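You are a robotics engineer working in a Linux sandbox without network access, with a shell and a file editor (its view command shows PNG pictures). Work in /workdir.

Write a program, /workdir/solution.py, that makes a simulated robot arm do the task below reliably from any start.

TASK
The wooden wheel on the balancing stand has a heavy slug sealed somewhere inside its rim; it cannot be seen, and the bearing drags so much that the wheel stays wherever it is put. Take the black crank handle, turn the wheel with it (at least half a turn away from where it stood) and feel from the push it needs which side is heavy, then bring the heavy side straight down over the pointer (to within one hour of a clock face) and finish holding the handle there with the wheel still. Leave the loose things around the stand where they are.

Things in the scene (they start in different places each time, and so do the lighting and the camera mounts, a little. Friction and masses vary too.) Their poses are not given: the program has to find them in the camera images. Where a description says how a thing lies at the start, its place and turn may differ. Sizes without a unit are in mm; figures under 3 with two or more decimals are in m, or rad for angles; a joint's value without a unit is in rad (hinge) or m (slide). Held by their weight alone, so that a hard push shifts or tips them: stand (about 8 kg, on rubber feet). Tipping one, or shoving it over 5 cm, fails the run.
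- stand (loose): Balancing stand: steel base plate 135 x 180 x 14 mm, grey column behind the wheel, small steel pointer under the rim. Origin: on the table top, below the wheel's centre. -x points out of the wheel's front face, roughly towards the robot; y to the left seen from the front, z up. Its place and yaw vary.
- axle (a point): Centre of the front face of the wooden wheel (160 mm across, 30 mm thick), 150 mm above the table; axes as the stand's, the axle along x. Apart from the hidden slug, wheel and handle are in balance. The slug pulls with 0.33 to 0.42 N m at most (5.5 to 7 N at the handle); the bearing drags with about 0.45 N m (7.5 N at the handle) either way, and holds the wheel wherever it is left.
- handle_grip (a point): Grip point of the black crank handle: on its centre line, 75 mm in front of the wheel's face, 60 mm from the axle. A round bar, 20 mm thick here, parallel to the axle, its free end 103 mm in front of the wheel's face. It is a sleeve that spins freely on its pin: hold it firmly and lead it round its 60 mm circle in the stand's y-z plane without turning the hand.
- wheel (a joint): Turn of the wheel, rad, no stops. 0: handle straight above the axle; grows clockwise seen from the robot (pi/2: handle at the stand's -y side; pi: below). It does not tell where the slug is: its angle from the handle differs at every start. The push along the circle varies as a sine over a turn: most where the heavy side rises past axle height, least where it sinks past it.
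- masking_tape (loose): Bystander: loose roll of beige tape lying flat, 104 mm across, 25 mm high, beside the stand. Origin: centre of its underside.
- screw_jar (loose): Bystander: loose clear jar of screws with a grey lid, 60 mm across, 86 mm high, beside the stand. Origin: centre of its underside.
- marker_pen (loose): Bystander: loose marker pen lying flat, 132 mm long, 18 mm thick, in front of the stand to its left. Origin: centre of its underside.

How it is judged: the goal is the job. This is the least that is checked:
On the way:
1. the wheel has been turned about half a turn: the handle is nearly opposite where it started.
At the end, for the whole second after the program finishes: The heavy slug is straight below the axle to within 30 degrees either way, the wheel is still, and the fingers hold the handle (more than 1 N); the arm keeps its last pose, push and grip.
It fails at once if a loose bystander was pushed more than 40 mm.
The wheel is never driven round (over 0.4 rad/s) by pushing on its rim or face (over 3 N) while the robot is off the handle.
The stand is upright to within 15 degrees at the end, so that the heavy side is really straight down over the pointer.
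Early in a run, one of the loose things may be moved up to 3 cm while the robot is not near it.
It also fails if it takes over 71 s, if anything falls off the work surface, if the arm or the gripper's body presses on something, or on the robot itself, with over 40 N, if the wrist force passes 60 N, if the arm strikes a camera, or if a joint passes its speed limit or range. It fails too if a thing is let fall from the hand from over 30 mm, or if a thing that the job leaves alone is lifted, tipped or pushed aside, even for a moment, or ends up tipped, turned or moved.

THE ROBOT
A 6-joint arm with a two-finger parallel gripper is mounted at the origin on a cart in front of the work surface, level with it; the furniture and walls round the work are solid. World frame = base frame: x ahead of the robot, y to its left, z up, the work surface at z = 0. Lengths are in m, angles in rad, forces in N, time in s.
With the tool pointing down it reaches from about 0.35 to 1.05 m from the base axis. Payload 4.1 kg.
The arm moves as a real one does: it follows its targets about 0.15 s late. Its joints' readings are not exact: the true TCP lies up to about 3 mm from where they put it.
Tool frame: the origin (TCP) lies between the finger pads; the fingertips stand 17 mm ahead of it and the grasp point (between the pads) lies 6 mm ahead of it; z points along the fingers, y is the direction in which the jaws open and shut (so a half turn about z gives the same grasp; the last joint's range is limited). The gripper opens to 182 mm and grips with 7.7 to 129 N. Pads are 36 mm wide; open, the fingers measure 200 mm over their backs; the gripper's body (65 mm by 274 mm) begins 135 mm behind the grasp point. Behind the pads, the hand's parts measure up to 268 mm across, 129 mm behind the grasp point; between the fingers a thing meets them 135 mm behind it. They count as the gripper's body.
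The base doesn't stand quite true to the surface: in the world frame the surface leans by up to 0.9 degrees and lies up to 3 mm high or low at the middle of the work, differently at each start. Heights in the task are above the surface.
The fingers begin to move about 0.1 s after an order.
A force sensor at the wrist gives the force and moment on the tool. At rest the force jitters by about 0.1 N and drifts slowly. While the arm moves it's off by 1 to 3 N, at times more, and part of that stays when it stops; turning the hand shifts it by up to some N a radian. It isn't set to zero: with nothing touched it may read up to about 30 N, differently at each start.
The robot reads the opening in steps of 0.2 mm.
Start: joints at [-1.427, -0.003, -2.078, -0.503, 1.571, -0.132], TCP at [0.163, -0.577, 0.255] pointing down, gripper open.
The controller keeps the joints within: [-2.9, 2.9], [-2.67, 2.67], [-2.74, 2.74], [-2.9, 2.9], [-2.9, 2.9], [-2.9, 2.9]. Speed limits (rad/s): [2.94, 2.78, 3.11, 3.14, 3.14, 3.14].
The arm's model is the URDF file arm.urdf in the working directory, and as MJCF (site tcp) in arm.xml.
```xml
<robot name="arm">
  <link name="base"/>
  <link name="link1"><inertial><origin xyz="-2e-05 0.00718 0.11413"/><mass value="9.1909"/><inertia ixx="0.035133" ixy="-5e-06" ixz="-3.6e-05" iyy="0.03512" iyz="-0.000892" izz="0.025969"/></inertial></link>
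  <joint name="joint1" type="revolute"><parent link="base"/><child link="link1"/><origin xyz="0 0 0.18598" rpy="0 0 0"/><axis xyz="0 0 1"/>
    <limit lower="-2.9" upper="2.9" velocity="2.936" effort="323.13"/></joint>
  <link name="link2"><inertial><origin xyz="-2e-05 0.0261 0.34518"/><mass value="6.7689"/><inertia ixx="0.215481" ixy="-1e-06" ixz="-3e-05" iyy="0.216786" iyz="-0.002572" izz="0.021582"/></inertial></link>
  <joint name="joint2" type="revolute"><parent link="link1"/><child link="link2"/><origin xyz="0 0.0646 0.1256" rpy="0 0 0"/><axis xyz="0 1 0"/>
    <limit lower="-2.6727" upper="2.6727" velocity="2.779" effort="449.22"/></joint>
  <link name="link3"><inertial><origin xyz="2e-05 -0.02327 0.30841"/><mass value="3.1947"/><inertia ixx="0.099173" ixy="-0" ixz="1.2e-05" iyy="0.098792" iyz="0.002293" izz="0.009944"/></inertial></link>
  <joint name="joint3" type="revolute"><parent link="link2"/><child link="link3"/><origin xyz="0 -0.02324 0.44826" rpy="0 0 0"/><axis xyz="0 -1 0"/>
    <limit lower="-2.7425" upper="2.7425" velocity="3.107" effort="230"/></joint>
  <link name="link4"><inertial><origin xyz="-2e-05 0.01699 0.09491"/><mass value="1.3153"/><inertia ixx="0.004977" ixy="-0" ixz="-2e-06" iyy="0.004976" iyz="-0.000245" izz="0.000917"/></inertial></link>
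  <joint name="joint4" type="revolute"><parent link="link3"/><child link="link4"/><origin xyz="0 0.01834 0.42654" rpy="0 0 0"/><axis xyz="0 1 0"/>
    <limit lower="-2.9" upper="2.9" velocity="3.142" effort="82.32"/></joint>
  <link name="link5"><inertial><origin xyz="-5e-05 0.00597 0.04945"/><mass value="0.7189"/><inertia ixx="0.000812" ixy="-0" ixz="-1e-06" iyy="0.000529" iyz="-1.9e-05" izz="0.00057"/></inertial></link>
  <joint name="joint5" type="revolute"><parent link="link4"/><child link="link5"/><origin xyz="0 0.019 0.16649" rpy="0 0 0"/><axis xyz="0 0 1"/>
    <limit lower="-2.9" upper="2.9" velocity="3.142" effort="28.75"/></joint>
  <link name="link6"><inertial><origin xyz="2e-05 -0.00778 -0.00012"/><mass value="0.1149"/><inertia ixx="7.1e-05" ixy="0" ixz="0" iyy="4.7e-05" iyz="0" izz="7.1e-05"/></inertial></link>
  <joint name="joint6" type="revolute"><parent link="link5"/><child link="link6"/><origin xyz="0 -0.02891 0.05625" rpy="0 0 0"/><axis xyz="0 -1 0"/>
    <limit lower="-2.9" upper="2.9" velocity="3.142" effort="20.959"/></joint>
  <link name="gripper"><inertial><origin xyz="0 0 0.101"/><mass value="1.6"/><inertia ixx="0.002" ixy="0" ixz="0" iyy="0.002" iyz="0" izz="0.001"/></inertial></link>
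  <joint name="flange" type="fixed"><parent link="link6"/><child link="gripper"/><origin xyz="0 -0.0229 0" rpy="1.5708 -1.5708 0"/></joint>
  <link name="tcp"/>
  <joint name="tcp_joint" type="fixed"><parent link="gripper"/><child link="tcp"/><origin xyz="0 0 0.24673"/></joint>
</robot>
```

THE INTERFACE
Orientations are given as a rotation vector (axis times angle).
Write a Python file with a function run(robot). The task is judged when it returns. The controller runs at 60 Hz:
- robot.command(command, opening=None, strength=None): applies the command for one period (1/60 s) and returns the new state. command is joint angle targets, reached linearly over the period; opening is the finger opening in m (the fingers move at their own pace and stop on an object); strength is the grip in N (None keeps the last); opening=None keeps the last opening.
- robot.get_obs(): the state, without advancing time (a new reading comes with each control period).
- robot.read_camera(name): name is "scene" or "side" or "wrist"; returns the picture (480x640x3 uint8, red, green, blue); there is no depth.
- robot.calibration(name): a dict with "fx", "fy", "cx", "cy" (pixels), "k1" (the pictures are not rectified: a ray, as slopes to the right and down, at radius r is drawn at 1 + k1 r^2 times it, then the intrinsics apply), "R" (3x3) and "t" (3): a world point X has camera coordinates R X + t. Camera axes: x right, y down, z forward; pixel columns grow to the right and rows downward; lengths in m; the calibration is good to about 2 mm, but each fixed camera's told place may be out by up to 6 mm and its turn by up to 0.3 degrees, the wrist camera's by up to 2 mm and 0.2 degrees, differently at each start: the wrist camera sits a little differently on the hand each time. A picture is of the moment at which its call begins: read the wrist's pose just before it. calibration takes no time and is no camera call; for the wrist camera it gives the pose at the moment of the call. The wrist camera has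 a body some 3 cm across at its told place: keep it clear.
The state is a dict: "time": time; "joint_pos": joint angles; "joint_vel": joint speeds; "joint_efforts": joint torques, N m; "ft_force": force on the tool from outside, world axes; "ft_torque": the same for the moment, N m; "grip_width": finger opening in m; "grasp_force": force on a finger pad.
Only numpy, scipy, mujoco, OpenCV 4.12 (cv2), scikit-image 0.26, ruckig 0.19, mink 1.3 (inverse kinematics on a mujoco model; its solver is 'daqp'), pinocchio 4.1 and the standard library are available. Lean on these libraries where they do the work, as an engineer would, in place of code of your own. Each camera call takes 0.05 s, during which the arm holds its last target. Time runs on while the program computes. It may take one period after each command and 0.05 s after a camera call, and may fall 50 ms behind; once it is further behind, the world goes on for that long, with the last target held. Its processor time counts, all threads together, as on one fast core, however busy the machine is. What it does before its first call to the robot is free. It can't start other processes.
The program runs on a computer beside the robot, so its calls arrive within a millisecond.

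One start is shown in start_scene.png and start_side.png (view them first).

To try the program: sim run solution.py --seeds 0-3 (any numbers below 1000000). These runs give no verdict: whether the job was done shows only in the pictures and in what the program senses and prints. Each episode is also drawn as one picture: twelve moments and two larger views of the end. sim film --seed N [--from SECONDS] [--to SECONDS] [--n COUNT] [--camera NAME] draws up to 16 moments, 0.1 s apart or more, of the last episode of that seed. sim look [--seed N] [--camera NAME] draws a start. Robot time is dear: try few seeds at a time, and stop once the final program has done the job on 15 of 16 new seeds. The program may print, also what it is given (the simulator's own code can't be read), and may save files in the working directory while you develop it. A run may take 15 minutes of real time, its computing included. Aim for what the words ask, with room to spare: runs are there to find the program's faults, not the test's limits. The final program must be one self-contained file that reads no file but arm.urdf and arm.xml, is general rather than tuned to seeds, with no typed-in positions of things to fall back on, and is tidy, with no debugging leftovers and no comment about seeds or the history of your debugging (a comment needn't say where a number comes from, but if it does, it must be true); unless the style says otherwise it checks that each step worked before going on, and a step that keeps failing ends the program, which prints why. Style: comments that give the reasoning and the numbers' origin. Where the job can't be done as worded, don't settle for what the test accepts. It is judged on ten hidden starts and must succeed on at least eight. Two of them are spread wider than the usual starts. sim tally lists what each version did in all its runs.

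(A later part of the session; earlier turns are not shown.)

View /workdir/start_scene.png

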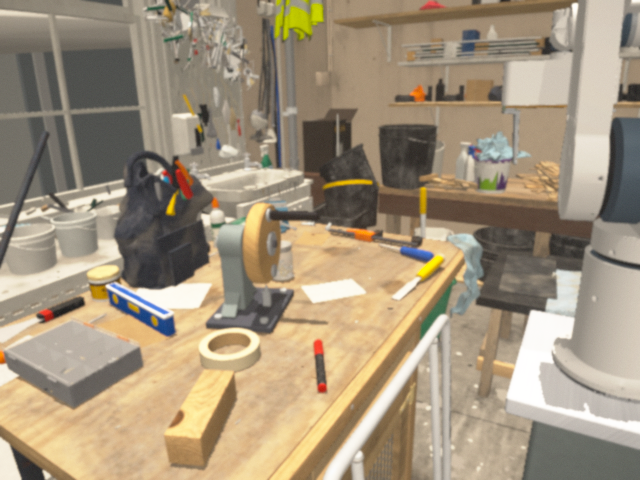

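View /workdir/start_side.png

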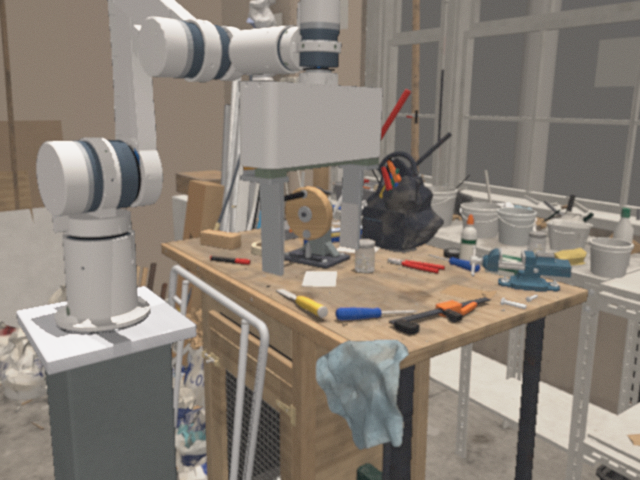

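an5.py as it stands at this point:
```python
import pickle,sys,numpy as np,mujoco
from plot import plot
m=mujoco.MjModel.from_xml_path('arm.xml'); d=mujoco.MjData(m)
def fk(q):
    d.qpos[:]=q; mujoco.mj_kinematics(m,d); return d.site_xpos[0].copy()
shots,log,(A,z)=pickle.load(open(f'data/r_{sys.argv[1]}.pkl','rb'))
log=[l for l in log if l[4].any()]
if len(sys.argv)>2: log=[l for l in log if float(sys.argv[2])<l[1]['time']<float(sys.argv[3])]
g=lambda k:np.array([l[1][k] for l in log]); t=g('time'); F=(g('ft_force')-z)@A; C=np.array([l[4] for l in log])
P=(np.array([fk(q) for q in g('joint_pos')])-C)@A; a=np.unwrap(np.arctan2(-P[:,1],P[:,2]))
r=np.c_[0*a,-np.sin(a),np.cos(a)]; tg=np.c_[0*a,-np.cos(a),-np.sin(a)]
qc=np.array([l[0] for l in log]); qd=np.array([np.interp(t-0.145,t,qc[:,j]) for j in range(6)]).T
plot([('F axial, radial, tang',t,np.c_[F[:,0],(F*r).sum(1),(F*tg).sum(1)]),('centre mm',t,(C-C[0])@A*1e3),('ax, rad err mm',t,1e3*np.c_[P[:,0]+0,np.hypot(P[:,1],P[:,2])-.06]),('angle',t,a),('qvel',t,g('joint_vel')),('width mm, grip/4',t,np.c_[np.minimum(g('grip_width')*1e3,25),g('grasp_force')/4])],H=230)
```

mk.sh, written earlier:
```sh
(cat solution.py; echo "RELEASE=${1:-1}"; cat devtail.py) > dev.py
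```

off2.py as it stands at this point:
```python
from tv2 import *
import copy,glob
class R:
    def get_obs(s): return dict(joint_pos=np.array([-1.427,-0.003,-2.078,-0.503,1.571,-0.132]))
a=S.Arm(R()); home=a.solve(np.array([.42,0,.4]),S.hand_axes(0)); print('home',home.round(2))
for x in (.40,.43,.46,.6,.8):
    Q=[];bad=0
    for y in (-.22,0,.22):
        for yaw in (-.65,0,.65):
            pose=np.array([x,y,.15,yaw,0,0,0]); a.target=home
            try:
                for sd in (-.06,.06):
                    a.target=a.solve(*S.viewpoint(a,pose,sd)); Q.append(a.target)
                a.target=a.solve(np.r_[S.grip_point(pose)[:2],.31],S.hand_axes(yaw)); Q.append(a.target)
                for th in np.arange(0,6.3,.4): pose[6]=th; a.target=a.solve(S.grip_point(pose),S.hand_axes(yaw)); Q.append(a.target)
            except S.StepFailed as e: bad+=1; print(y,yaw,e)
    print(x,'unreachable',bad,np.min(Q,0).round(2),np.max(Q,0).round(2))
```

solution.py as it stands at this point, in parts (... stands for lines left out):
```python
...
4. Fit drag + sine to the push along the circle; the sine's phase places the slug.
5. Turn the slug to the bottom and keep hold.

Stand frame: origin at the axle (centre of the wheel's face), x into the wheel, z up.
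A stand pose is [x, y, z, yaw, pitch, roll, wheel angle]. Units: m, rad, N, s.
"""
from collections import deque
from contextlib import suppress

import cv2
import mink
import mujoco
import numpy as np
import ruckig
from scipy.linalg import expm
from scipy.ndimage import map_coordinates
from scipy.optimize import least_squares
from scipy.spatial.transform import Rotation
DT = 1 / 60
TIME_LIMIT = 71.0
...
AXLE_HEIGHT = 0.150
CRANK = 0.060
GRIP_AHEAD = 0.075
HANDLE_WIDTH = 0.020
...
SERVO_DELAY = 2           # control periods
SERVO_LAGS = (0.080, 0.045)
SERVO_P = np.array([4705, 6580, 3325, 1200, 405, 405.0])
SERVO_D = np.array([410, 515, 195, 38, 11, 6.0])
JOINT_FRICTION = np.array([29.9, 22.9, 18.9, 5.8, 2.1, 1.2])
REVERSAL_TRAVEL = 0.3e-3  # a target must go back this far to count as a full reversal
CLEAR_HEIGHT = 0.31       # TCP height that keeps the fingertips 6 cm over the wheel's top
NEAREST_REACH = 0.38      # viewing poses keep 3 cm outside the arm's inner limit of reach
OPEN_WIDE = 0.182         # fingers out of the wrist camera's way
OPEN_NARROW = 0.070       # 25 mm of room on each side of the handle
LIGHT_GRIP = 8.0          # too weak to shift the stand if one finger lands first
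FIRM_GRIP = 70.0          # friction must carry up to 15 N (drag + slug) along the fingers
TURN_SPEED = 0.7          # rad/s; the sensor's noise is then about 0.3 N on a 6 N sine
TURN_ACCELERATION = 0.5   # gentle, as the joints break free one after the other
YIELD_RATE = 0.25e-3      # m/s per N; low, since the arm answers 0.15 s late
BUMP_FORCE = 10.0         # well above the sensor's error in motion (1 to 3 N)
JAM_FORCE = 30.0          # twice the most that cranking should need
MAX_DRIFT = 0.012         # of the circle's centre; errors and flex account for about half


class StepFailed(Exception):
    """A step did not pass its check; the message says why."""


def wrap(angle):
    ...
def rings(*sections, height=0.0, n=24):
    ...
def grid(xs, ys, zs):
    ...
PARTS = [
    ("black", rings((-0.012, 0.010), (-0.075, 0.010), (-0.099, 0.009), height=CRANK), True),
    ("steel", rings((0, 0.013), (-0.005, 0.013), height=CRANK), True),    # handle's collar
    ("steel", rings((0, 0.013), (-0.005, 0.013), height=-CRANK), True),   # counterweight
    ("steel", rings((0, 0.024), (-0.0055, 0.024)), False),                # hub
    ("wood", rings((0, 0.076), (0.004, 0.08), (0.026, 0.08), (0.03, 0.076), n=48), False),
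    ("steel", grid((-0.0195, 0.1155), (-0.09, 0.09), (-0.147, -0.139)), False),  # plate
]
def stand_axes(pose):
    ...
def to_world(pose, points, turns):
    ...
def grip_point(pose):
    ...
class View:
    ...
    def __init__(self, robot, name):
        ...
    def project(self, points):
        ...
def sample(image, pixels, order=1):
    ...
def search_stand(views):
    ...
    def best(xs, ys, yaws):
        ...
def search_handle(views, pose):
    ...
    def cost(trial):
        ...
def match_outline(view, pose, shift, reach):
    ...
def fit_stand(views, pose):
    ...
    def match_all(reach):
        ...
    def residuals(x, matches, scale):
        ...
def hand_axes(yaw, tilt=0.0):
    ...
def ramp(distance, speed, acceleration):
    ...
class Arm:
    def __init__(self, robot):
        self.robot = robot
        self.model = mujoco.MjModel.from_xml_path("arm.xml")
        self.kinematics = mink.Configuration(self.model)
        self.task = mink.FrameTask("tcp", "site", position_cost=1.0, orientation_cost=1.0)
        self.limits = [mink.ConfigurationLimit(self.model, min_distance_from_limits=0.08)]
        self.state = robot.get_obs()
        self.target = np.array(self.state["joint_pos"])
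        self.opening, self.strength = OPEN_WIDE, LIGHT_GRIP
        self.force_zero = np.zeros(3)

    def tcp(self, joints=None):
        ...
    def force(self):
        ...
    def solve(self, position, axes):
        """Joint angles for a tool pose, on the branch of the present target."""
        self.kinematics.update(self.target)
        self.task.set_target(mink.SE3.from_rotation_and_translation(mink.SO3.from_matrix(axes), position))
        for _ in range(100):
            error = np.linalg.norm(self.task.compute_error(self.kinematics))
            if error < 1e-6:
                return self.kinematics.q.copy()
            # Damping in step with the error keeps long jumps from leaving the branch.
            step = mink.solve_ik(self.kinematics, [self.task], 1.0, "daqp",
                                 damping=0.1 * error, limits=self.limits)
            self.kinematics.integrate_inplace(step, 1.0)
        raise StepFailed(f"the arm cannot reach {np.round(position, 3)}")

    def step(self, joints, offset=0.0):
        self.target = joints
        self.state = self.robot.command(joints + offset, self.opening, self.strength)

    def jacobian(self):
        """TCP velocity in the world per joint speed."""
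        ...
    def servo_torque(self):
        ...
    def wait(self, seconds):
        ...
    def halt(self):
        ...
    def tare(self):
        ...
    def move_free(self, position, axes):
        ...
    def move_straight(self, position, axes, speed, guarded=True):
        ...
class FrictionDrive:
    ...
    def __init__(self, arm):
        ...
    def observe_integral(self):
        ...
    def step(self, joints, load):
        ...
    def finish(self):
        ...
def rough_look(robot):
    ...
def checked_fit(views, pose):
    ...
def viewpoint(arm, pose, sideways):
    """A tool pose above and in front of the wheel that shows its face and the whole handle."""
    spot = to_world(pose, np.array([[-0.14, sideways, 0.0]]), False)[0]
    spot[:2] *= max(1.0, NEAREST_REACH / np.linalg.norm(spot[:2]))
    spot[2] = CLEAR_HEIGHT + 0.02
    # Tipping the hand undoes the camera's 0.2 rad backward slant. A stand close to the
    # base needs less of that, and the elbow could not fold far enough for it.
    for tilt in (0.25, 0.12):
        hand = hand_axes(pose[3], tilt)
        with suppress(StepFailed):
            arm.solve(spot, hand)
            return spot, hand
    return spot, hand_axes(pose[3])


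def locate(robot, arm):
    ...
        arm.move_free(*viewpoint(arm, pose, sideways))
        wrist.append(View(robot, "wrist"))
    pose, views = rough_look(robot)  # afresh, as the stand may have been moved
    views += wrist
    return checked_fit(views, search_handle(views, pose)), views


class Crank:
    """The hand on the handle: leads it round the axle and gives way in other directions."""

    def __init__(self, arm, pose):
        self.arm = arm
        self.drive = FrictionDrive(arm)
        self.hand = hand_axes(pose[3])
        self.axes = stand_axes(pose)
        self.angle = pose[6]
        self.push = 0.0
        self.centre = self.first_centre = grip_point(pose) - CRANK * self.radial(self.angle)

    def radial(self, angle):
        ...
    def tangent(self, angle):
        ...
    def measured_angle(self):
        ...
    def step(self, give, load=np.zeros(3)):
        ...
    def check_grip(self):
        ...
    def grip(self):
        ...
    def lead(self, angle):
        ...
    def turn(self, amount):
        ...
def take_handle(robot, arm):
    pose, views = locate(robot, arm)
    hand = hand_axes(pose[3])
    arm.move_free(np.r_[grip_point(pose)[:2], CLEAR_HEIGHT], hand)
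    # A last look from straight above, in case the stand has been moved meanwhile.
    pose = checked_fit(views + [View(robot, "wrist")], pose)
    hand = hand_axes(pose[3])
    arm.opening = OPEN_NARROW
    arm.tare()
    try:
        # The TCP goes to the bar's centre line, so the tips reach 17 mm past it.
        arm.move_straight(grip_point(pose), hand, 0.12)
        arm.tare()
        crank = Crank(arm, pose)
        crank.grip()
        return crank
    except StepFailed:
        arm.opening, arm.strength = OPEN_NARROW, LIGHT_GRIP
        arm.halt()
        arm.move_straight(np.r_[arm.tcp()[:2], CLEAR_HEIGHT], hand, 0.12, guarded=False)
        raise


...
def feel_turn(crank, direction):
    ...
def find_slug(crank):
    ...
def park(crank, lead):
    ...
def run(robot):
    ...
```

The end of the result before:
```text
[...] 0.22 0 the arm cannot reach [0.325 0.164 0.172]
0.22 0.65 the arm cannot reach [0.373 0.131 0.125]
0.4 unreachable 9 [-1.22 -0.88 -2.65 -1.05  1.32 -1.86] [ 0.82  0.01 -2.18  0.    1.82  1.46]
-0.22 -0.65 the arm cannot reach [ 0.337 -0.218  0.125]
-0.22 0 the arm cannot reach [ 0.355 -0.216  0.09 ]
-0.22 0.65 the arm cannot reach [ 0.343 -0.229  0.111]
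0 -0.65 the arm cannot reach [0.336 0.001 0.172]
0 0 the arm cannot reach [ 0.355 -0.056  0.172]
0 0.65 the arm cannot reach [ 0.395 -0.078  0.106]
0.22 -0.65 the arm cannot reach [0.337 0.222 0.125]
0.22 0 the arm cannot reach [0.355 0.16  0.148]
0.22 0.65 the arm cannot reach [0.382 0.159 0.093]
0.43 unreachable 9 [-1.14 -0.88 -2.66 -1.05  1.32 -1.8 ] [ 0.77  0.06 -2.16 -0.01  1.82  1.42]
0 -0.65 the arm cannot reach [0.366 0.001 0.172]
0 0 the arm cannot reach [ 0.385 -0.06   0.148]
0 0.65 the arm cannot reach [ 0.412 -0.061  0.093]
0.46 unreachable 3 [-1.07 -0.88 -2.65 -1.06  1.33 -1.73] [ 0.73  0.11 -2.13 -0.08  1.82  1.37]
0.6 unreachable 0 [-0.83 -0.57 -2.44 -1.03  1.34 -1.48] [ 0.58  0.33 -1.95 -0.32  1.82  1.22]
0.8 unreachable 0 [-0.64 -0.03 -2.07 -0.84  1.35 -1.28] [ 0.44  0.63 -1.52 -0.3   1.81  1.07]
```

```bash
cd /workdir; python - <<'E'
s=open('solution.py').read()
def rep(a,b):
    global s
    assert s.count(a)==1,(a,s.count(a)); s=s.replace(a,b)
rep("min_distance_from_limits=0.08","min_distance_from_limits=0.05")
rep("from contextlib import suppress\n","")
rep('''        with suppress(StepFailed):
            arm.solve(spot, hand)
            return spot, hand
''','''        if arm.reaches(spot, hand):
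            return spot, hand
''')
rep("    def step(self, joints, offset=0.0):",'''    def reaches(self, position, axes):
        try:
            self.solve(position, axes)
        except StepFailed:
            return False
        return True

    def step(self, joints, offset=0.0):''')
rep("for _ in range(100):","for _ in range(40):")
rep("class Crank:",'''def cranking_hand(arm, pose):
    """The most upright hand that reaches the whole circle with 1 cm to spare.

    Near the base the elbow cannot fold enough for the circle's low part. Leaning the wrist
    towards the wheel unfolds it; 0.18 rad still leaves the gripper's body 1 cm of room.
    """
    circle = [grip_point(np.r_[pose[:6], a]) - (0.01, 0, 0) for a in np.pi * np.arange(0.5, 1.6, 0.125)]
    for tilt in (0.0, -0.06, -0.12, -0.18):
        hand = hand_axes(pose[3], tilt)
        if all(arm.reaches(point, hand) for point in circle):
            return hand
    raise StepFailed("the handle's circle is out of the arm's reach")


class Crank:''')
rep("    def __init__(self, arm, pose):","    def __init__(self, arm, pose, hand):")
rep("        self.hand = hand_axes(pose[3])\n","        self.hand = hand\n")
rep("Crank(arm, pose)","Crank(arm, pose, hand)")
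rep('''    hand = hand_axes(pose[3])
    arm.move_free(np.r_[grip_point(pose)[:2], CLEAR_HEIGHT], hand)
''','''    arm.move_free(np.r_[grip_point(pose)[:2], CLEAR_HEIGHT], hand_axes(pose[3]))
''')
rep('''    hand = hand_axes(pose[3])
    arm.opening = OPEN_NARROW
''','''    hand = cranking_hand(arm, pose)
    arm.opening = OPEN_NARROW
    arm.move_free(np.r_[grip_point(pose)[:2], CLEAR_HEIGHT], hand)
''')
open('solution.py','w').write(s)
s=open('off2.py').read()
s=s.replace("                for th in np.arange(0,6.3,.4): pose[6]=th; a.target=a.solve(S.grip_point(pose),S.hand_axes(yaw))","                t0=time.time(); h=S.cranking_hand(a,pose); T.append((round(float(np.arccos(-h[2,2])),2),round(time.time()-t0,2)))\n                for th in np.arange(0,6.3,.4): pose[6]=th; a.target=a.solve(S.grip_point(pose),h)").replace("Q=[];","Q=[];T=[];").replace("import copy","import time,copy").replace("np.max(Q,0).round(2))","np.max(Q,0).round(2),T)").replace("(.40,.43,.46,",'(.42,.44,.47,.51,').replace("; print(y,yaw,e)","")
open('off2.py','w').write(s)
E
OMP_NUM_THREADS=1 python off2.py; sh mk.sh; sed 's/for tilt in (0.0, -0.06, -0.12, -0.18)/for tilt in (-0.18,)/' dev.py > dev_tilt.py; sim run dev_tilt.py --seeds 3; sim run dev.py --seeds 10; python an5.py 69352; cp m.png m1.png; python an5.py 67583;  sim film --seed 3 --from 12 --to 24 --n 12 --camera side
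```

View /workdir/m1.png

View /workdir/m.png

```text
home [-0.19 -0.56 -2.11  0.01  1.57 -0.19]
0.42 unreachable 3 [-1.16 -0.88 -2.67 -1.04  1.32 -1.82] [ 0.79  0.05 -2.16 -0.    1.82  1.43] [(0.06, 0.01), (0.12, 0.01), (0.06, 0.01), (0.06, 0.01), (0.06, 0.01), (0.06, 0.01)]
0.44 unreachable 0 [-1.12 -0.88 -2.67 -1.05  1.32 -1.78] [ 0.76  0.08 -2.15 -0.03  1.82  1.4 ] [(0.06, 0.01), (0.06, 0.01), (0.0, 0.0), (0.18, 0.01), (0.18, 0.01), (0.18, 0.01), (0.0, 0.0), (0.06, 0.01), (0.06, 0.01)]
0.47 unreachable 0 [-1.05 -0.88 -2.65 -1.06  1.33 -1.7 ] [ 0.72  0.13 -2.12 -0.1   1.82  1.36] [(0.0, 0.0), (0.0, 0.0), (0.0, 0.0), (0.12, 0.01), (0.12, 0.01), (0.12, 0.01), (0.0, 0.0), (0.0, 0.0), (0.0, 0.0)]
0.51 unreachable 0 [-0.97 -0.88 -2.64 -1.06  1.33 -1.62] [ 0.67  0.19 -2.08 -0.16  1.82  1.31] [(0.0, 0.0), (0.0, 0.0), (0.0, 0.0), (0.0, 0.0), (0.0, 0.0), (0.0, 0.0), (0.0, 0.0), (0.0, 0.0), (0.0, 0.0)]
0.6 unreachable 0 [-0.83 -0.57 -2.44 -1.03  1.34 -1.48] [ 0.58  0.33 -1.95 -0.32  1.82  1.22] [(0.0, 0.0), (0.0, 0.0), (0.0, 0.0), (0.0, 0.0), (0.0, 0.0), (0.0, 0.0), (0.0, 0.0), (0.0, 0.0), (0.0, 0.0)]
0.8 unreachable 0 [-0.64 -0.03 -2.07 -0.84  1.35 -1.28] [ 0.44  0.63 -1.52 -0.3   1.81  1.07] [(0.0, 0.0), (0.0, 0.0), (0.0, 0.0), (0.0, 0.0), (0.0, 0.0), (0.0, 0.0), (0.0, 0.0), (0.0, 0.0), (0.0, 0.0)]
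seed 3: ran (48.18 s, 0.97 s of it while the program computed)
  peaks (forces smoothed over 0.04 s; joint_speed as a share of its limit): {'wrist_N': 16.01, 'joint_speed': 0.41}
  printed:
    tag 69352
    stand at [0.51  0.039 0.148], yaw 3.1 deg, handle at -145.5 deg; outline matched (handle, wheel): [0.71 1.  ]
    stand at [0.51  0.039 0.148], yaw 3.0 deg, handle at -145.6 deg; outline matched (handle, wheel): [0.71 1.  ]
    turn +1: slug 155.9 deg from the handle, pull 6.2 N, drag 7.8 N, scatter 0.3 N
    turn -1: slug 157.1 deg from the handle, pull 6.4 N, drag 7.8 N, scatter 0.3 N
    done: holding the handle at 22.1 deg, the felt heavy side -1.9 deg from straight down
    zero drift [0.04 0.01 0.16]
seed 3 drawn, picture: /workdir/pics/film_18_3.png
1 run
seed 10: ran (45.46 s, 1.01 s of it while the program computed)
  peaks (forces smoothed over 0.04 s; joint_speed as a share of its limit): {'wrist_N': 16.25, 'joint_speed': 0.41}
  printed:
    tag 67583
    stand at [0.57  0.029 0.151], yaw -14.2 deg, handle at 4.8 deg; outline matched (handle, wheel): [0.91 1.  ]
    stand at [0.57  0.029 0.151], yaw -14.3 deg, handle at 4.8 deg; outline matched (handle, wheel): [0.94 1.  ]
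    turn +1: slug 49.0 deg from the handle, pull 6.6 N, drag 7.8 N, scatter 0.3 N
    turn -1: slug 50.0 deg from the handle, pull 6.6 N, drag 7.8 N, scatter 0.2 N
    done: holding the handle at 130.6 deg, the felt heavy side 1.0 deg from straight down
    zero drift [ 0.01 -0.37  0.18]
seed 10 drawn, picture: /workdir/pics/film_19_10.png
1 run
picture: /workdir/pics/part_0_3.png
```

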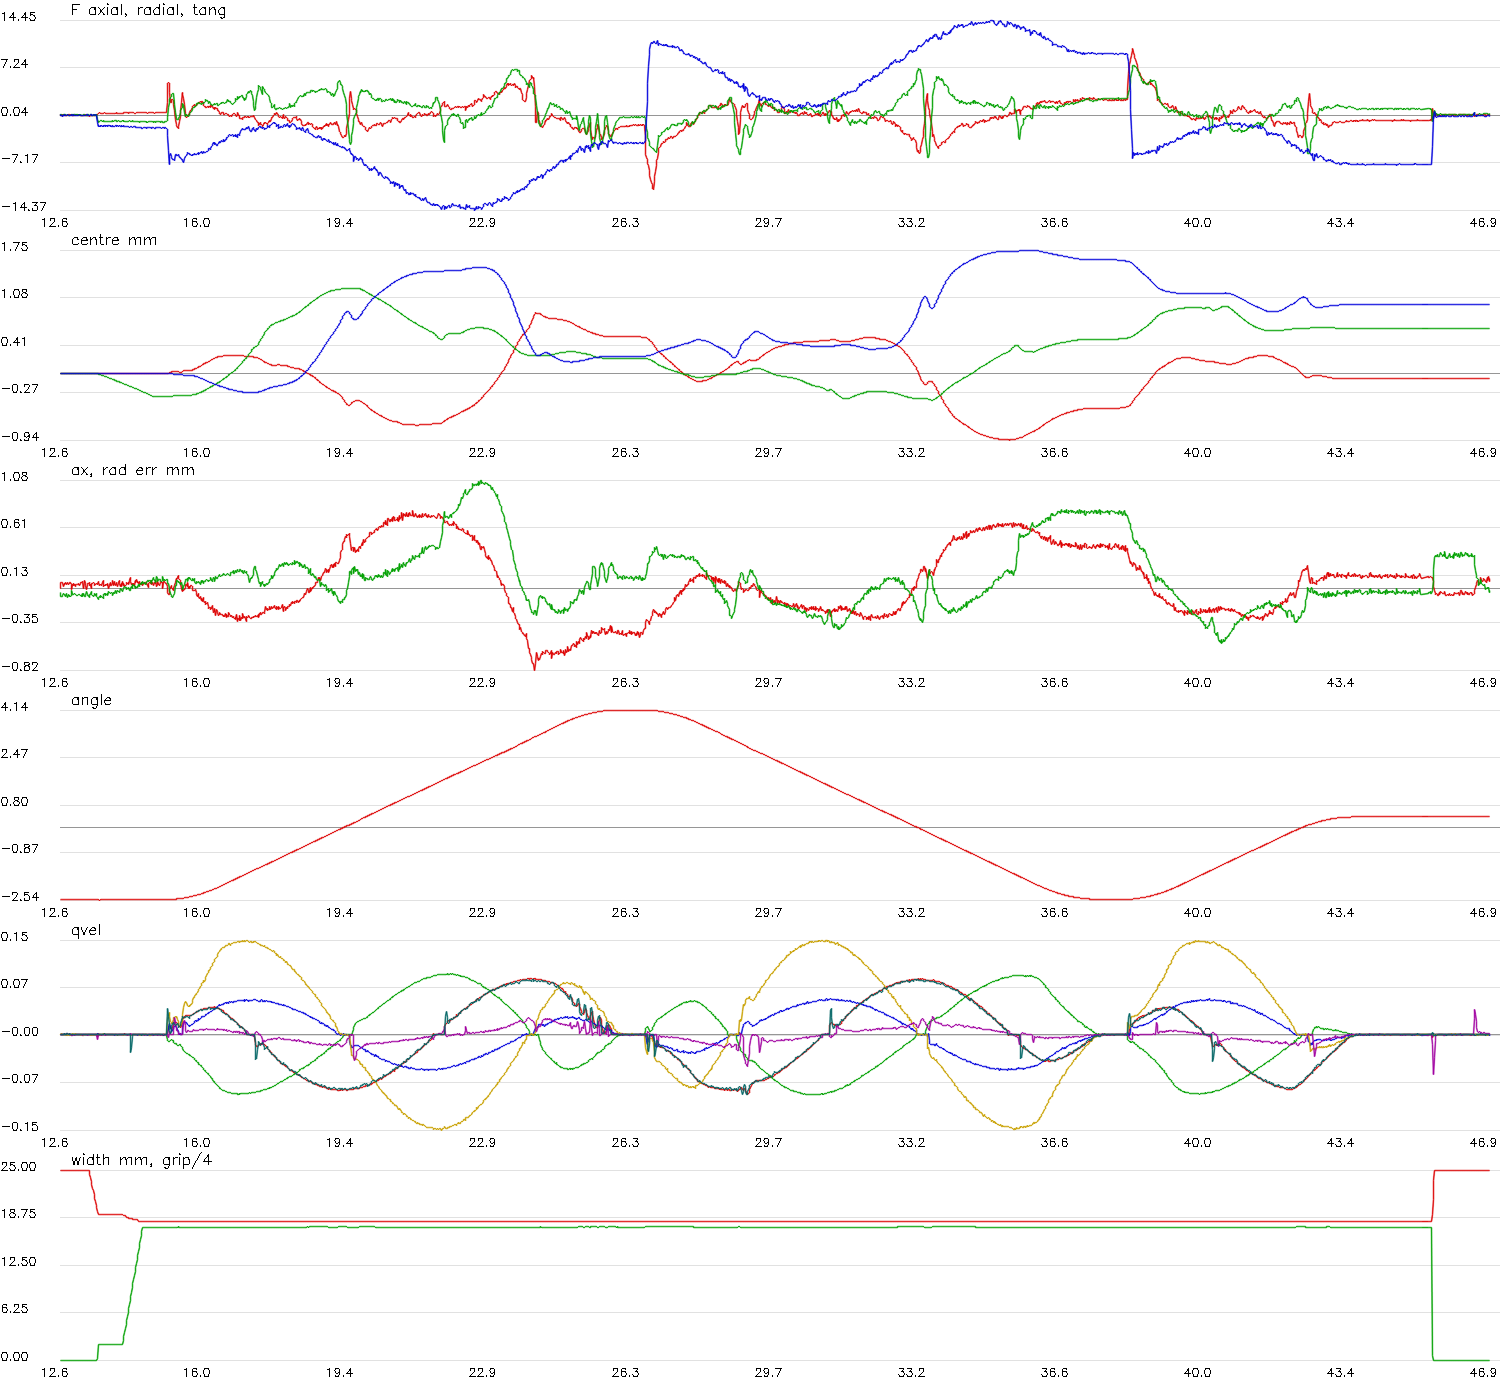

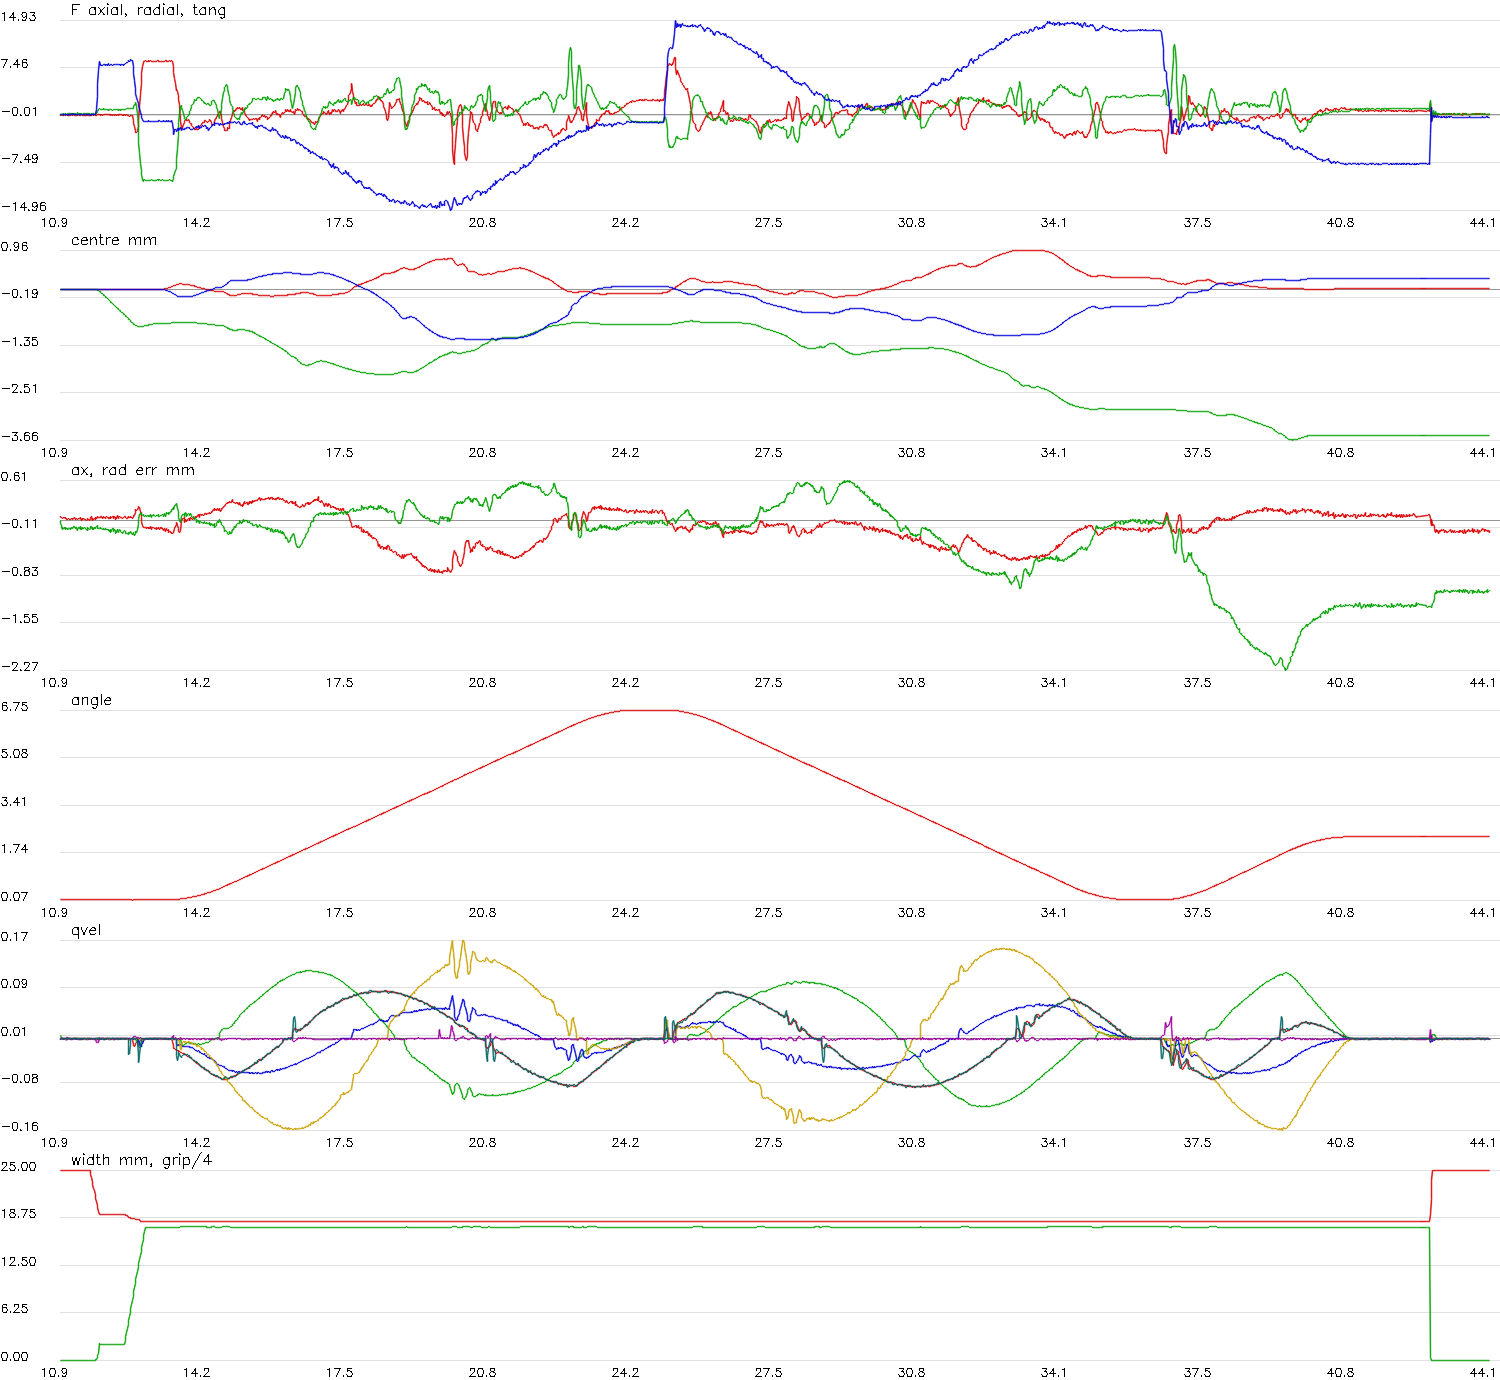

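```bash
cd /workdir; sed -i 's/errors and flex account for about half/errors and flex account for some 4 mm/' solution.py; sed -n '1,60p;235,600p' solution.py; awk 'length>104' solution.py
```

View /workdir/pics/part_0_3.png

```text
"""Find the heavy side of a wheel by cranking it, and park that side at the bottom.

1. Fit a model of the stand to the fixed cameras' pictures, then to close wrist views.
2. Grip the crank handle from above, jaws across the bar.
3. Lead it a full turn each way, yielding to forces that do not lie along its circle.
4. Fit drag + sine to the push along the circle; the sine's phase places the slug.
5. Turn the slug to the bottom and keep hold.

Stand frame: origin at the axle (centre of the wheel's face), x into the wheel, z up.
A stand pose is [x, y, z, yaw, pitch, roll, wheel angle]. Units: m, rad, N, s.
"""
from collections import deque

import cv2
import mink
import mujoco
import numpy as np
import ruckig
from scipy.linalg import expm
from scipy.ndimage import map_coordinates
from scipy.optimize import least_squares
from scipy.spatial.transform import Rotation

DT = 1 / 60
TIME_LIMIT = 71.0

# From the task's description.
AXLE_HEIGHT = 0.150
CRANK = 0.060
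GRIP_AHEAD = 0.075
HANDLE_WIDTH = 0.020

# The joint servos, identified from joint torques logged in free air: gravity compensation
# plus a PID loop on the target, which is first delayed and passed through two lags.
SERVO_DELAY = 2           # control periods
SERVO_LAGS = (0.080, 0.045)
SERVO_P = np.array([4705, 6580, 3325, 1200, 405, 405.0])
SERVO_D = np.array([410, 515, 195, 38, 11, 6.0])
JOINT_FRICTION = np.array([29.9, 22.9, 18.9, 5.8, 2.1, 1.2])
REVERSAL_TRAVEL = 0.3e-3  # a target must go back this far to count as a full reversal

CLEAR_HEIGHT = 0.31       # TCP height that keeps the fingertips 6 cm over the wheel's top
NEAREST_REACH = 0.38      # viewing poses keep 3 cm outside the arm's inner limit of reach
OPEN_WIDE = 0.182         # fingers out of the wrist camera's way
OPEN_NARROW = 0.070       # 25 mm of room on each side of the handle
LIGHT_GRIP = 8.0          # too weak to shift the stand if one finger lands first
FIRM_GRIP = 70.0          # friction must carry up to 15 N (drag + slug) along the fingers
TURN_SPEED = 0.7          # rad/s; the sensor's noise is then about 0.3 N on a 6 N sine
TURN_ACCELERATION = 0.5   # gentle, as the joints break free one after the other
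YIELD_RATE = 0.25e-3      # m/s per N; low, since the arm answers 0.15 s late
BUMP_FORCE = 10.0         # well above the sensor's error in motion (1 to 3 N)
JAM_FORCE = 30.0          # twice the most that cranking should need
MAX_DRIFT = 0.012         # of the circle's centre; errors and flex account for some 4 mm


class StepFailed(Exception):
    """A step did not pass its check; the message says why."""


def wrap(angle):
            offset = view.project(to_world(x[:7], model, turns)) + shift - edge
            misses.append(np.nan_to_num((offset * normal).sum(axis=1)))
        miss = np.concatenate(misses)
        # Cauchy loss on the edges only; the priors say that the bench is within about
        # 4 mm and 0.01 rad of the world's z = 0.
        miss = np.sign(miss) * scale * np.sqrt(np.log1p((miss / scale) ** 2))
        return np.r_[miss, 2 * np.r_[x[7:] / slack, (x[2] - AXLE_HEIGHT) / 0.004, x[4:6] / 0.01]]

    for reach in (12, 8, 5, 3, 2):
        state = least_squares(residuals, state, args=(match_all(reach), reach / 4), max_nfev=8,
                              x_scale=np.r_[[0.001] * 3, [0.01] * 4, np.ones(len(slack))]).x
    materials = np.array([material for material, _, _ in PARTS])
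    shares = [[np.sum(np.abs(distance[materials[part] == m]) < 2) / max(np.sum(materials[part] == m), 1)
               for m in ("black", "wood")] for _, part, _, _, _, distance in match_all(3)]
    return state[:7], np.array(shares)


# -------------------------------------------------------------------------------- arm

def hand_axes(yaw, tilt=0.0):
    """Fingers down (tipped forward by `tilt`), jaws across `yaw`, camera on the far side."""
    return Rotation.from_euler("ZYX", [yaw, -tilt, np.pi]).as_matrix()


def ramp(distance, speed, acceleration):
    """Per control period, the progress of a jerk-limited move from 0 to `distance`."""
    request, path = ruckig.InputParameter(1), ruckig.Trajectory(1)
    request.current_position, request.target_position = [0.0], [float(distance)]
    request.max_velocity, request.max_acceleration = [speed], [acceleration]
    request.max_jerk = [8 * acceleration]
    ruckig.Ruckig(1).calculate(request, path)
    return [path.at_time(t)[0][0] for t in np.arange(DT, path.duration, DT)] + [distance]


class Arm:
    def __init__(self, robot):
        self.robot = robot
        self.model = mujoco.MjModel.from_xml_path("arm.xml")
        self.kinematics = mink.Configuration(self.model)
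        self.task = mink.FrameTask("tcp", "site", position_cost=1.0, orientation_cost=1.0)
        self.limits = [mink.ConfigurationLimit(self.model, min_distance_from_limits=0.05)]
        self.state = robot.get_obs()
        self.target = np.array(self.state["joint_pos"])
        self.opening, self.strength = OPEN_WIDE, LIGHT_GRIP
        self.force_zero = np.zeros(3)

    def tcp(self, joints=None):
        self.kinematics.update(self.state["joint_pos"] if joints is None else joints)
        return self.kinematics.get_transform_frame_to_world("tcp", "site").translation()

    def force(self):
        return self.state["ft_force"] - self.force_zero

    def solve(self, position, axes):
        """Joint angles for a tool pose, on the branch of the present target."""
        self.kinematics.update(self.target)
        self.task.set_target(mink.SE3.from_rotation_and_translation(mink.SO3.from_matrix(axes), position))
        for _ in range(40):
            error = np.linalg.norm(self.task.compute_error(self.kinematics))
            if error < 1e-6:
                return self.kinematics.q.copy()
            # Damping in step with the error keeps long jumps from leaving the branch.
            step = mink.solve_ik(self.kinematics, [self.task], 1.0, "daqp",
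                                 damping=0.1 * error, limits=self.limits)
            self.kinematics.integrate_inplace(step, 1.0)
        raise StepFailed(f"the arm cannot reach {np.round(position, 3)}")

    def reaches(self, position, axes):
        try:
            self.solve(position, axes)
        except StepFailed:
            return False
        return True

    def step(self, joints, offset=0.0):
        self.target = joints
        self.state = self.robot.command(joints + offset, self.opening, self.strength)

    def jacobian(self):
        """TCP velocity in the world per joint speed."""
        self.kinematics.update(self.state["joint_pos"])
        jacobian = np.zeros((3, 6))
        mujoco.mj_jacSite(self.model, self.kinematics.data, jacobian, None, self.model.site("tcp").id)
        return jacobian

    def servo_torque(self):
        """The joint torques less what holds up the arm's own weight."""
        data = self.kinematics.data
        self.kinematics.update(self.state["joint_pos"])
        weight = np.zeros(6)
        mujoco.mj_comVel(self.model, data)
        mujoco.mj_rne(self.model, data, 0, weight)
        return self.state["joint_efforts"] - weight

    def wait(self, seconds):
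        for _ in range(round(seconds / DT)):
            self.step(self.target)

    def halt(self):
        """Stop pushing: stay where the joints really are."""
        self.target = np.array(self.state["joint_pos"])
        self.wait(0.7)

    def tare(self):
        """Zero the force sensor; valid for as long as the hand is not turned."""
        readings = []
        for _ in range(30):
            self.step(self.target)
            readings.append(self.state["ft_force"])
        self.force_zero = np.mean(readings, axis=0)

    def move_free(self, position, axes):
        """Joint-space move, for use above everything on the bench."""
        start, change = self.target, self.solve(position, axes) - self.target
        span = max(np.abs(change).max(), 1e-6)
        for progress in ramp(span, 1.2, 2.5):
            self.step(start + change * progress / span)
        self.wait(0.5)

    def move_straight(self, position, axes, speed, guarded=True):
        """Straight move with a fixed hand; a guarded one stops if it meets something."""
        start = self.tcp(self.target)
        span = max(np.linalg.norm(position - start), 1e-6)
        for progress in ramp(span, speed, 0.5):
            self.step(self.solve(start + (position - start) * progress / span, axes))
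            if guarded and np.linalg.norm(self.force()) > BUMP_FORCE:
                raise StepFailed("the hand met something on its way to the handle")
        self.wait(0.4)


class FrictionDrive:
    """Joint control for use in contact, with the joints' dry friction fed forward.

    A joint that reverses stands still until its servo's integrator has swung across the
    friction band, which throws the tool 4 mm off the crank's circle; under load the
    integrator may freeze, and the error then stays. So the integrator's share is read off
    the joint torques and replaced, through an offset on the target, with the friction
    torque for the way the joint is to go. What is left acts as a plain spring.
    """

    def __init__(self, arm):
        self.arm = arm
        first, second = 1 / np.array(SERVO_LAGS)
        self.decay = expm(DT * np.array([[-first, 0], [second, -second]]))
        self.in_transit = deque([arm.target] * SERVO_DELAY)
        self.lagged = np.array([arm.target] * 2)  # the target behind each of the two lags
        self.heading = np.clip(arm.servo_torque() / JOINT_FRICTION, -1, 1)
        self.integral = self.observe_integral()

    def observe_integral(self):
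        state = self.arm.state
        rate = (self.lagged[0] - self.lagged[1]) / SERVO_LAGS[1]
        return (self.arm.servo_torque() - SERVO_P * (self.lagged[1] - state["joint_pos"])
                - SERVO_D * (rate - state["joint_vel"]))

    def step(self, joints, load):
        """One period towards `joints`, bracing against the force `load` on the tool."""
        self.heading = np.clip(self.heading + 2 * (joints - self.arm.target) / REVERSAL_TRAVEL, -1, 1)
        # The integral is smoothed over 0.05 s and extrapolated by 0.08 s, since this command
        # will act late. Only 95 % of the friction is supplied, so that it moves no joint alone.
        trend = (self.observe_integral() - self.integral) / 0.05
        self.integral = self.integral + trend * DT
        torque = 0.95 * JOINT_FRICTION * self.heading - self.integral - 0.08 * trend
        torque -= self.arm.jacobian().T @ load
        # A reversal needs twice the friction plus the load; the cap bounds the harm of a
        # wrong servo model.
        offset = np.clip(torque, -3 * JOINT_FRICTION, 3 * JOINT_FRICTION) / SERVO_P
        self.arm.step(joints, offset)
        self.in_transit.append(joints + offset)
        arriving = self.in_transit.popleft()
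        self.lagged = arriving + self.decay @ (self.lagged - arriving)
    def finish(self):
        """Fade the command to where the joints really are. The last command is held for
        good, and an offset left in it would creep the wheel once the integrator woke."""
        last, here = self.in_transit[-1], np.array(self.arm.state["joint_pos"])
        for joints in np.linspace(last, here, 20):
            self.arm.step(joints)


# ------------------------------------------------------------ finding and taking hold

def rough_look(robot):
    """The stand's pose from the fixed cameras alone (good to about 1 cm), and their views."""
    views = [View(robot, "scene"), View(robot, "side")]
    pose, shares = fit_stand(views, search_handle(views, search_stand(views)))
    if shares[:, 1].max() < 0.5:
        raise StepFailed("neither fixed camera shows the wheel")
    return pose, views


def checked_fit(views, pose):
    """Fit the stand and insist that every wrist view shows it there, which also catches
    a stand that was moved between two pictures."""
    pose, shares = fit_stand(views, pose)
    worst = shares[[v.name == "wrist" for v in views]].min(axis=0)
    print(f"stand at {pose[:3].round(3)}, yaw {np.degrees(pose[3]):.1f} deg, handle at "
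          f"{np.degrees(wrap(pose[6])):.1f} deg; outline matched (handle, wheel): {worst.round(2)}")
    # One of the handle's two long edges may be lost against its own shadow.
    if worst[0] < 0.35 or worst[1] < 0.6:
        raise StepFailed("the wrist views do not agree on where the wheel and handle are")
    return pose


def viewpoint(arm, pose, sideways):
    """A tool pose above and in front of the wheel that shows its face and the whole handle."""
    spot = to_world(pose, np.array([[-0.14, sideways, 0.0]]), False)[0]
    spot[:2] *= max(1.0, NEAREST_REACH / np.linalg.norm(spot[:2]))
    spot[2] = CLEAR_HEIGHT + 0.02
    # Tipping the hand undoes the camera's 0.2 rad backward slant. A stand close to the
    # base needs less of that, and the elbow could not fold far enough for it.
    for tilt in (0.25, 0.12):
        hand = hand_axes(pose[3], tilt)
        if arm.reaches(spot, hand):
            return spot, hand
    return spot, hand_axes(pose[3])


def locate(robot, arm):
    """Rough pose from the fixed cameras, then stereo from two wrist views over the handle."""
    pose, _ = rough_look(robot)
    wrist = []
    for sideways in (-0.06, 0.06):
        arm.move_free(*viewpoint(arm, pose, sideways))
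        wrist.append(View(robot, "wrist"))
    pose, views = rough_look(robot)  # afresh, as the stand may have been moved
    views += wrist
    return checked_fit(views, search_handle(views, pose)), views


def cranking_hand(arm, pose):
    """The most upright hand that reaches the whole circle with 1 cm to spare.

    Near the base the elbow cannot fold enough for the circle's low part. Leaning the wrist
    towards the wheel unfolds it; 0.18 rad still leaves the gripper's body 1 cm of room.
    """
    circle = [grip_point(np.r_[pose[:6], a]) - (0.01, 0, 0) for a in np.pi * np.arange(0.5, 1.6, 0.125)]
    for tilt in (0.0, -0.06, -0.12, -0.18):
        hand = hand_axes(pose[3], tilt)
        if all(arm.reaches(point, hand) for point in circle):
            return hand
    raise StepFailed("the handle's circle is out of the arm's reach")


class Crank:
    """The hand on the handle: leads it round the axle and gives way in other directions."""

    def __init__(self, arm, pose, hand):
        self.arm = arm
        self.drive = FrictionDrive(arm)
        self.hand = hand
        self.axes = stand_axes(pose)
        self.angle = pose[6]
        self.push = 0.0
        self.centre = self.first_centre = grip_point(pose) - CRANK * self.radial(self.angle)

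    def radial(self, angle):
        return self.axes @ [0.0, -np.sin(angle), np.cos(angle)]

    def tangent(self, angle):
        return self.radial(angle + np.pi / 2)

    def measured_angle(self):
        """The angle that the arm has really reached, unwrapped next to its target."""
        _, y, z = (self.arm.tcp() - self.centre) @ self.axes
        return self.angle + wrap(np.arctan2(-y, z) - self.angle)

    def step(self, give, load=np.zeros(3)):
        """One period; the circle's centre drifts with the force `give`, so that it
        settles on the true axle whatever the cameras' and the joints' errors."""
        self.centre = self.centre + YIELD_RATE * DT * give
        self.drive.step(self.arm.solve(self.centre + CRANK * self.radial(self.angle), self.hand), load)
        if np.linalg.norm(self.arm.force()) > JAM_FORCE:
            raise StepFailed(f"the handle pushes back with over {JAM_FORCE:.0f} N")

    def check_grip(self):
        width, force = self.arm.state["grip_width"], self.arm.state["grasp_force"]
        if abs(width - HANDLE_WIDTH) > 0.004 or force < 0.3 * FIRM_GRIP:
            raise StepFailed(f"no handle in the fingers (gap {width * 1000:.1f} mm, {force:.1f} N)")
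        if np.linalg.norm(self.centre - self.first_centre) > MAX_DRIFT:
            raise StepFailed("the handle has slipped in the fingers, or the stand has shifted")

    def grip(self):
        """Close slowly and lightly, letting the first finger's touch centre the hand (at
        half the usual yield, the arm being at rest), then squeeze."""
        jaws = self.hand[:, 1]
        closing = [(gap, LIGHT_GRIP) for gap in np.linspace(2 * HANDLE_WIDTH, 0, 90)]
        squeezing = [(0.0, strength) for strength in np.linspace(LIGHT_GRIP, FIRM_GRIP, 30)]
        holding = [(0.0, FIRM_GRIP)] * 15
        for gap, strength in closing + squeezing + holding:
            self.arm.opening, self.arm.strength = gap, strength
            self.step(0.5 * jaws * (self.arm.force() @ jaws))
        self.check_grip()

    def lead(self, angle):
        """One period towards `angle`; returns the angle reached and the force along the circle."""
        # Yield in step with the speed: near standstill the yielding alone would reverse
        # joints, and their friction torques would set the arm ringing.
        pace = abs(angle - self.angle) / (TURN_SPEED * DT)
        self.angle = angle
        reached = self.measured_angle()
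        force, tangent = self.arm.force(), self.tangent(reached)
        # Unbraced, the push along the circle would bend the arm sideways as well. Bracing
        # for 80 % of it, smoothed over 0.05 s, keeps this feedback's gain below one.
        self.push += (force @ tangent - self.push) * DT / 0.05
        self.step(pace * (force - tangent * (force @ tangent)), 0.8 * self.push * tangent)
        self.check_grip()
        return reached, force @ tangent

    def turn(self, amount):
        """Turn and come to rest; returns a row of (angle, force along the circle) per period."""
        start = self.angle
        progress = ramp(amount, TURN_SPEED, TURN_ACCELERATION) + [amount] * round(0.4 / DT)
        return np.array([self.lead(start + p) for p in progress])


def take_handle(robot, arm):
    pose, views = locate(robot, arm)
    arm.move_free(np.r_[grip_point(pose)[:2], CLEAR_HEIGHT], hand_axes(pose[3]))
    # A last look from straight above, in case the stand has been moved meanwhile.
    pose = checked_fit(views + [View(robot, "wrist")], pose)
    hand = cranking_hand(arm, pose)
    arm.opening = OPEN_NARROW
    arm.move_free(np.r_[grip_point(pose)[:2], CLEAR_HEIGHT], hand)
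    arm.tare()
    try:
        # The TCP goes to the bar's centre line, so the tips reach 17 mm past it.
        arm.move_straight(grip_point(pose), hand, 0.12)
        arm.tare()
        crank = Crank(arm, pose, hand)
        crank.grip()
        return crank
    except StepFailed:
        arm.opening, arm.strength = OPEN_NARROW, LIGHT_GRIP
        arm.halt()
        arm.move_straight(np.r_[arm.tcp()[:2], CLEAR_HEIGHT], hand, 0.12, guarded=False)
        raise


# ------------------------------------------------------------------ feeling the slug

def feel_turn(crank, direction):
    """Crank one way; returns the slug's pull (N) as a phasor whose angle is the slug's
    angle from the handle.

    With the slug `lead` ahead of the handle, the handle pushes the hand along the circle
    with pull * sin(angle + lead) - drag * direction. Over a whole turn the drag is
    independent of the sine, so the margins for starting and stopping come on top.
    """
    margin = 0.2
    angle, push = crank.turn(direction * 2 * (np.pi + margin)).T
    steady = (np.abs(angle - angle[0]) > margin) & (np.abs(angle - angle[-1]) > margin)
    terms = np.c_[np.sin(angle), np.cos(angle), np.full(len(angle), -direction)][steady]
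    fit = least_squares(lambda c: terms @ c - push[steady], np.zeros(3), loss="soft_l1")
    pull, drag = complex(*fit.x[:2]), fit.x[2]
    print(f"turn {direction:+d}: slug {np.degrees(np.angle(pull)):.1f} deg from the handle, pull "
          f"{abs(pull):.1f} N, drag {drag:.1f} N, scatter {fit.fun.std():.1f} N")
    return pull


def find_slug(crank):
    """The slug's angle from the handle. Turning both ways cancels any lag between force
    and angle, and each turn checks the other; a third settles a disagreement."""
    turn_time = 2 * np.pi / TURN_SPEED + 3  # with the margins, the ramps and the rest
    park_time = np.pi / TURN_SPEED + 4
    pulls = []
    for direction in (1, -1, 1):
        distance = steps[peak + 2] + 0.25 * (before - after) / np.minimum(before - 2 * top + after, -1e-9)
        for view, shift, (model, _, turns, normal, edge, _) in zip(views, x[7:].reshape(-1, 2), matches):
        self.task.set_target(mink.SE3.from_rotation_and_translation(mink.SO3.from_matrix(axes), position))
```

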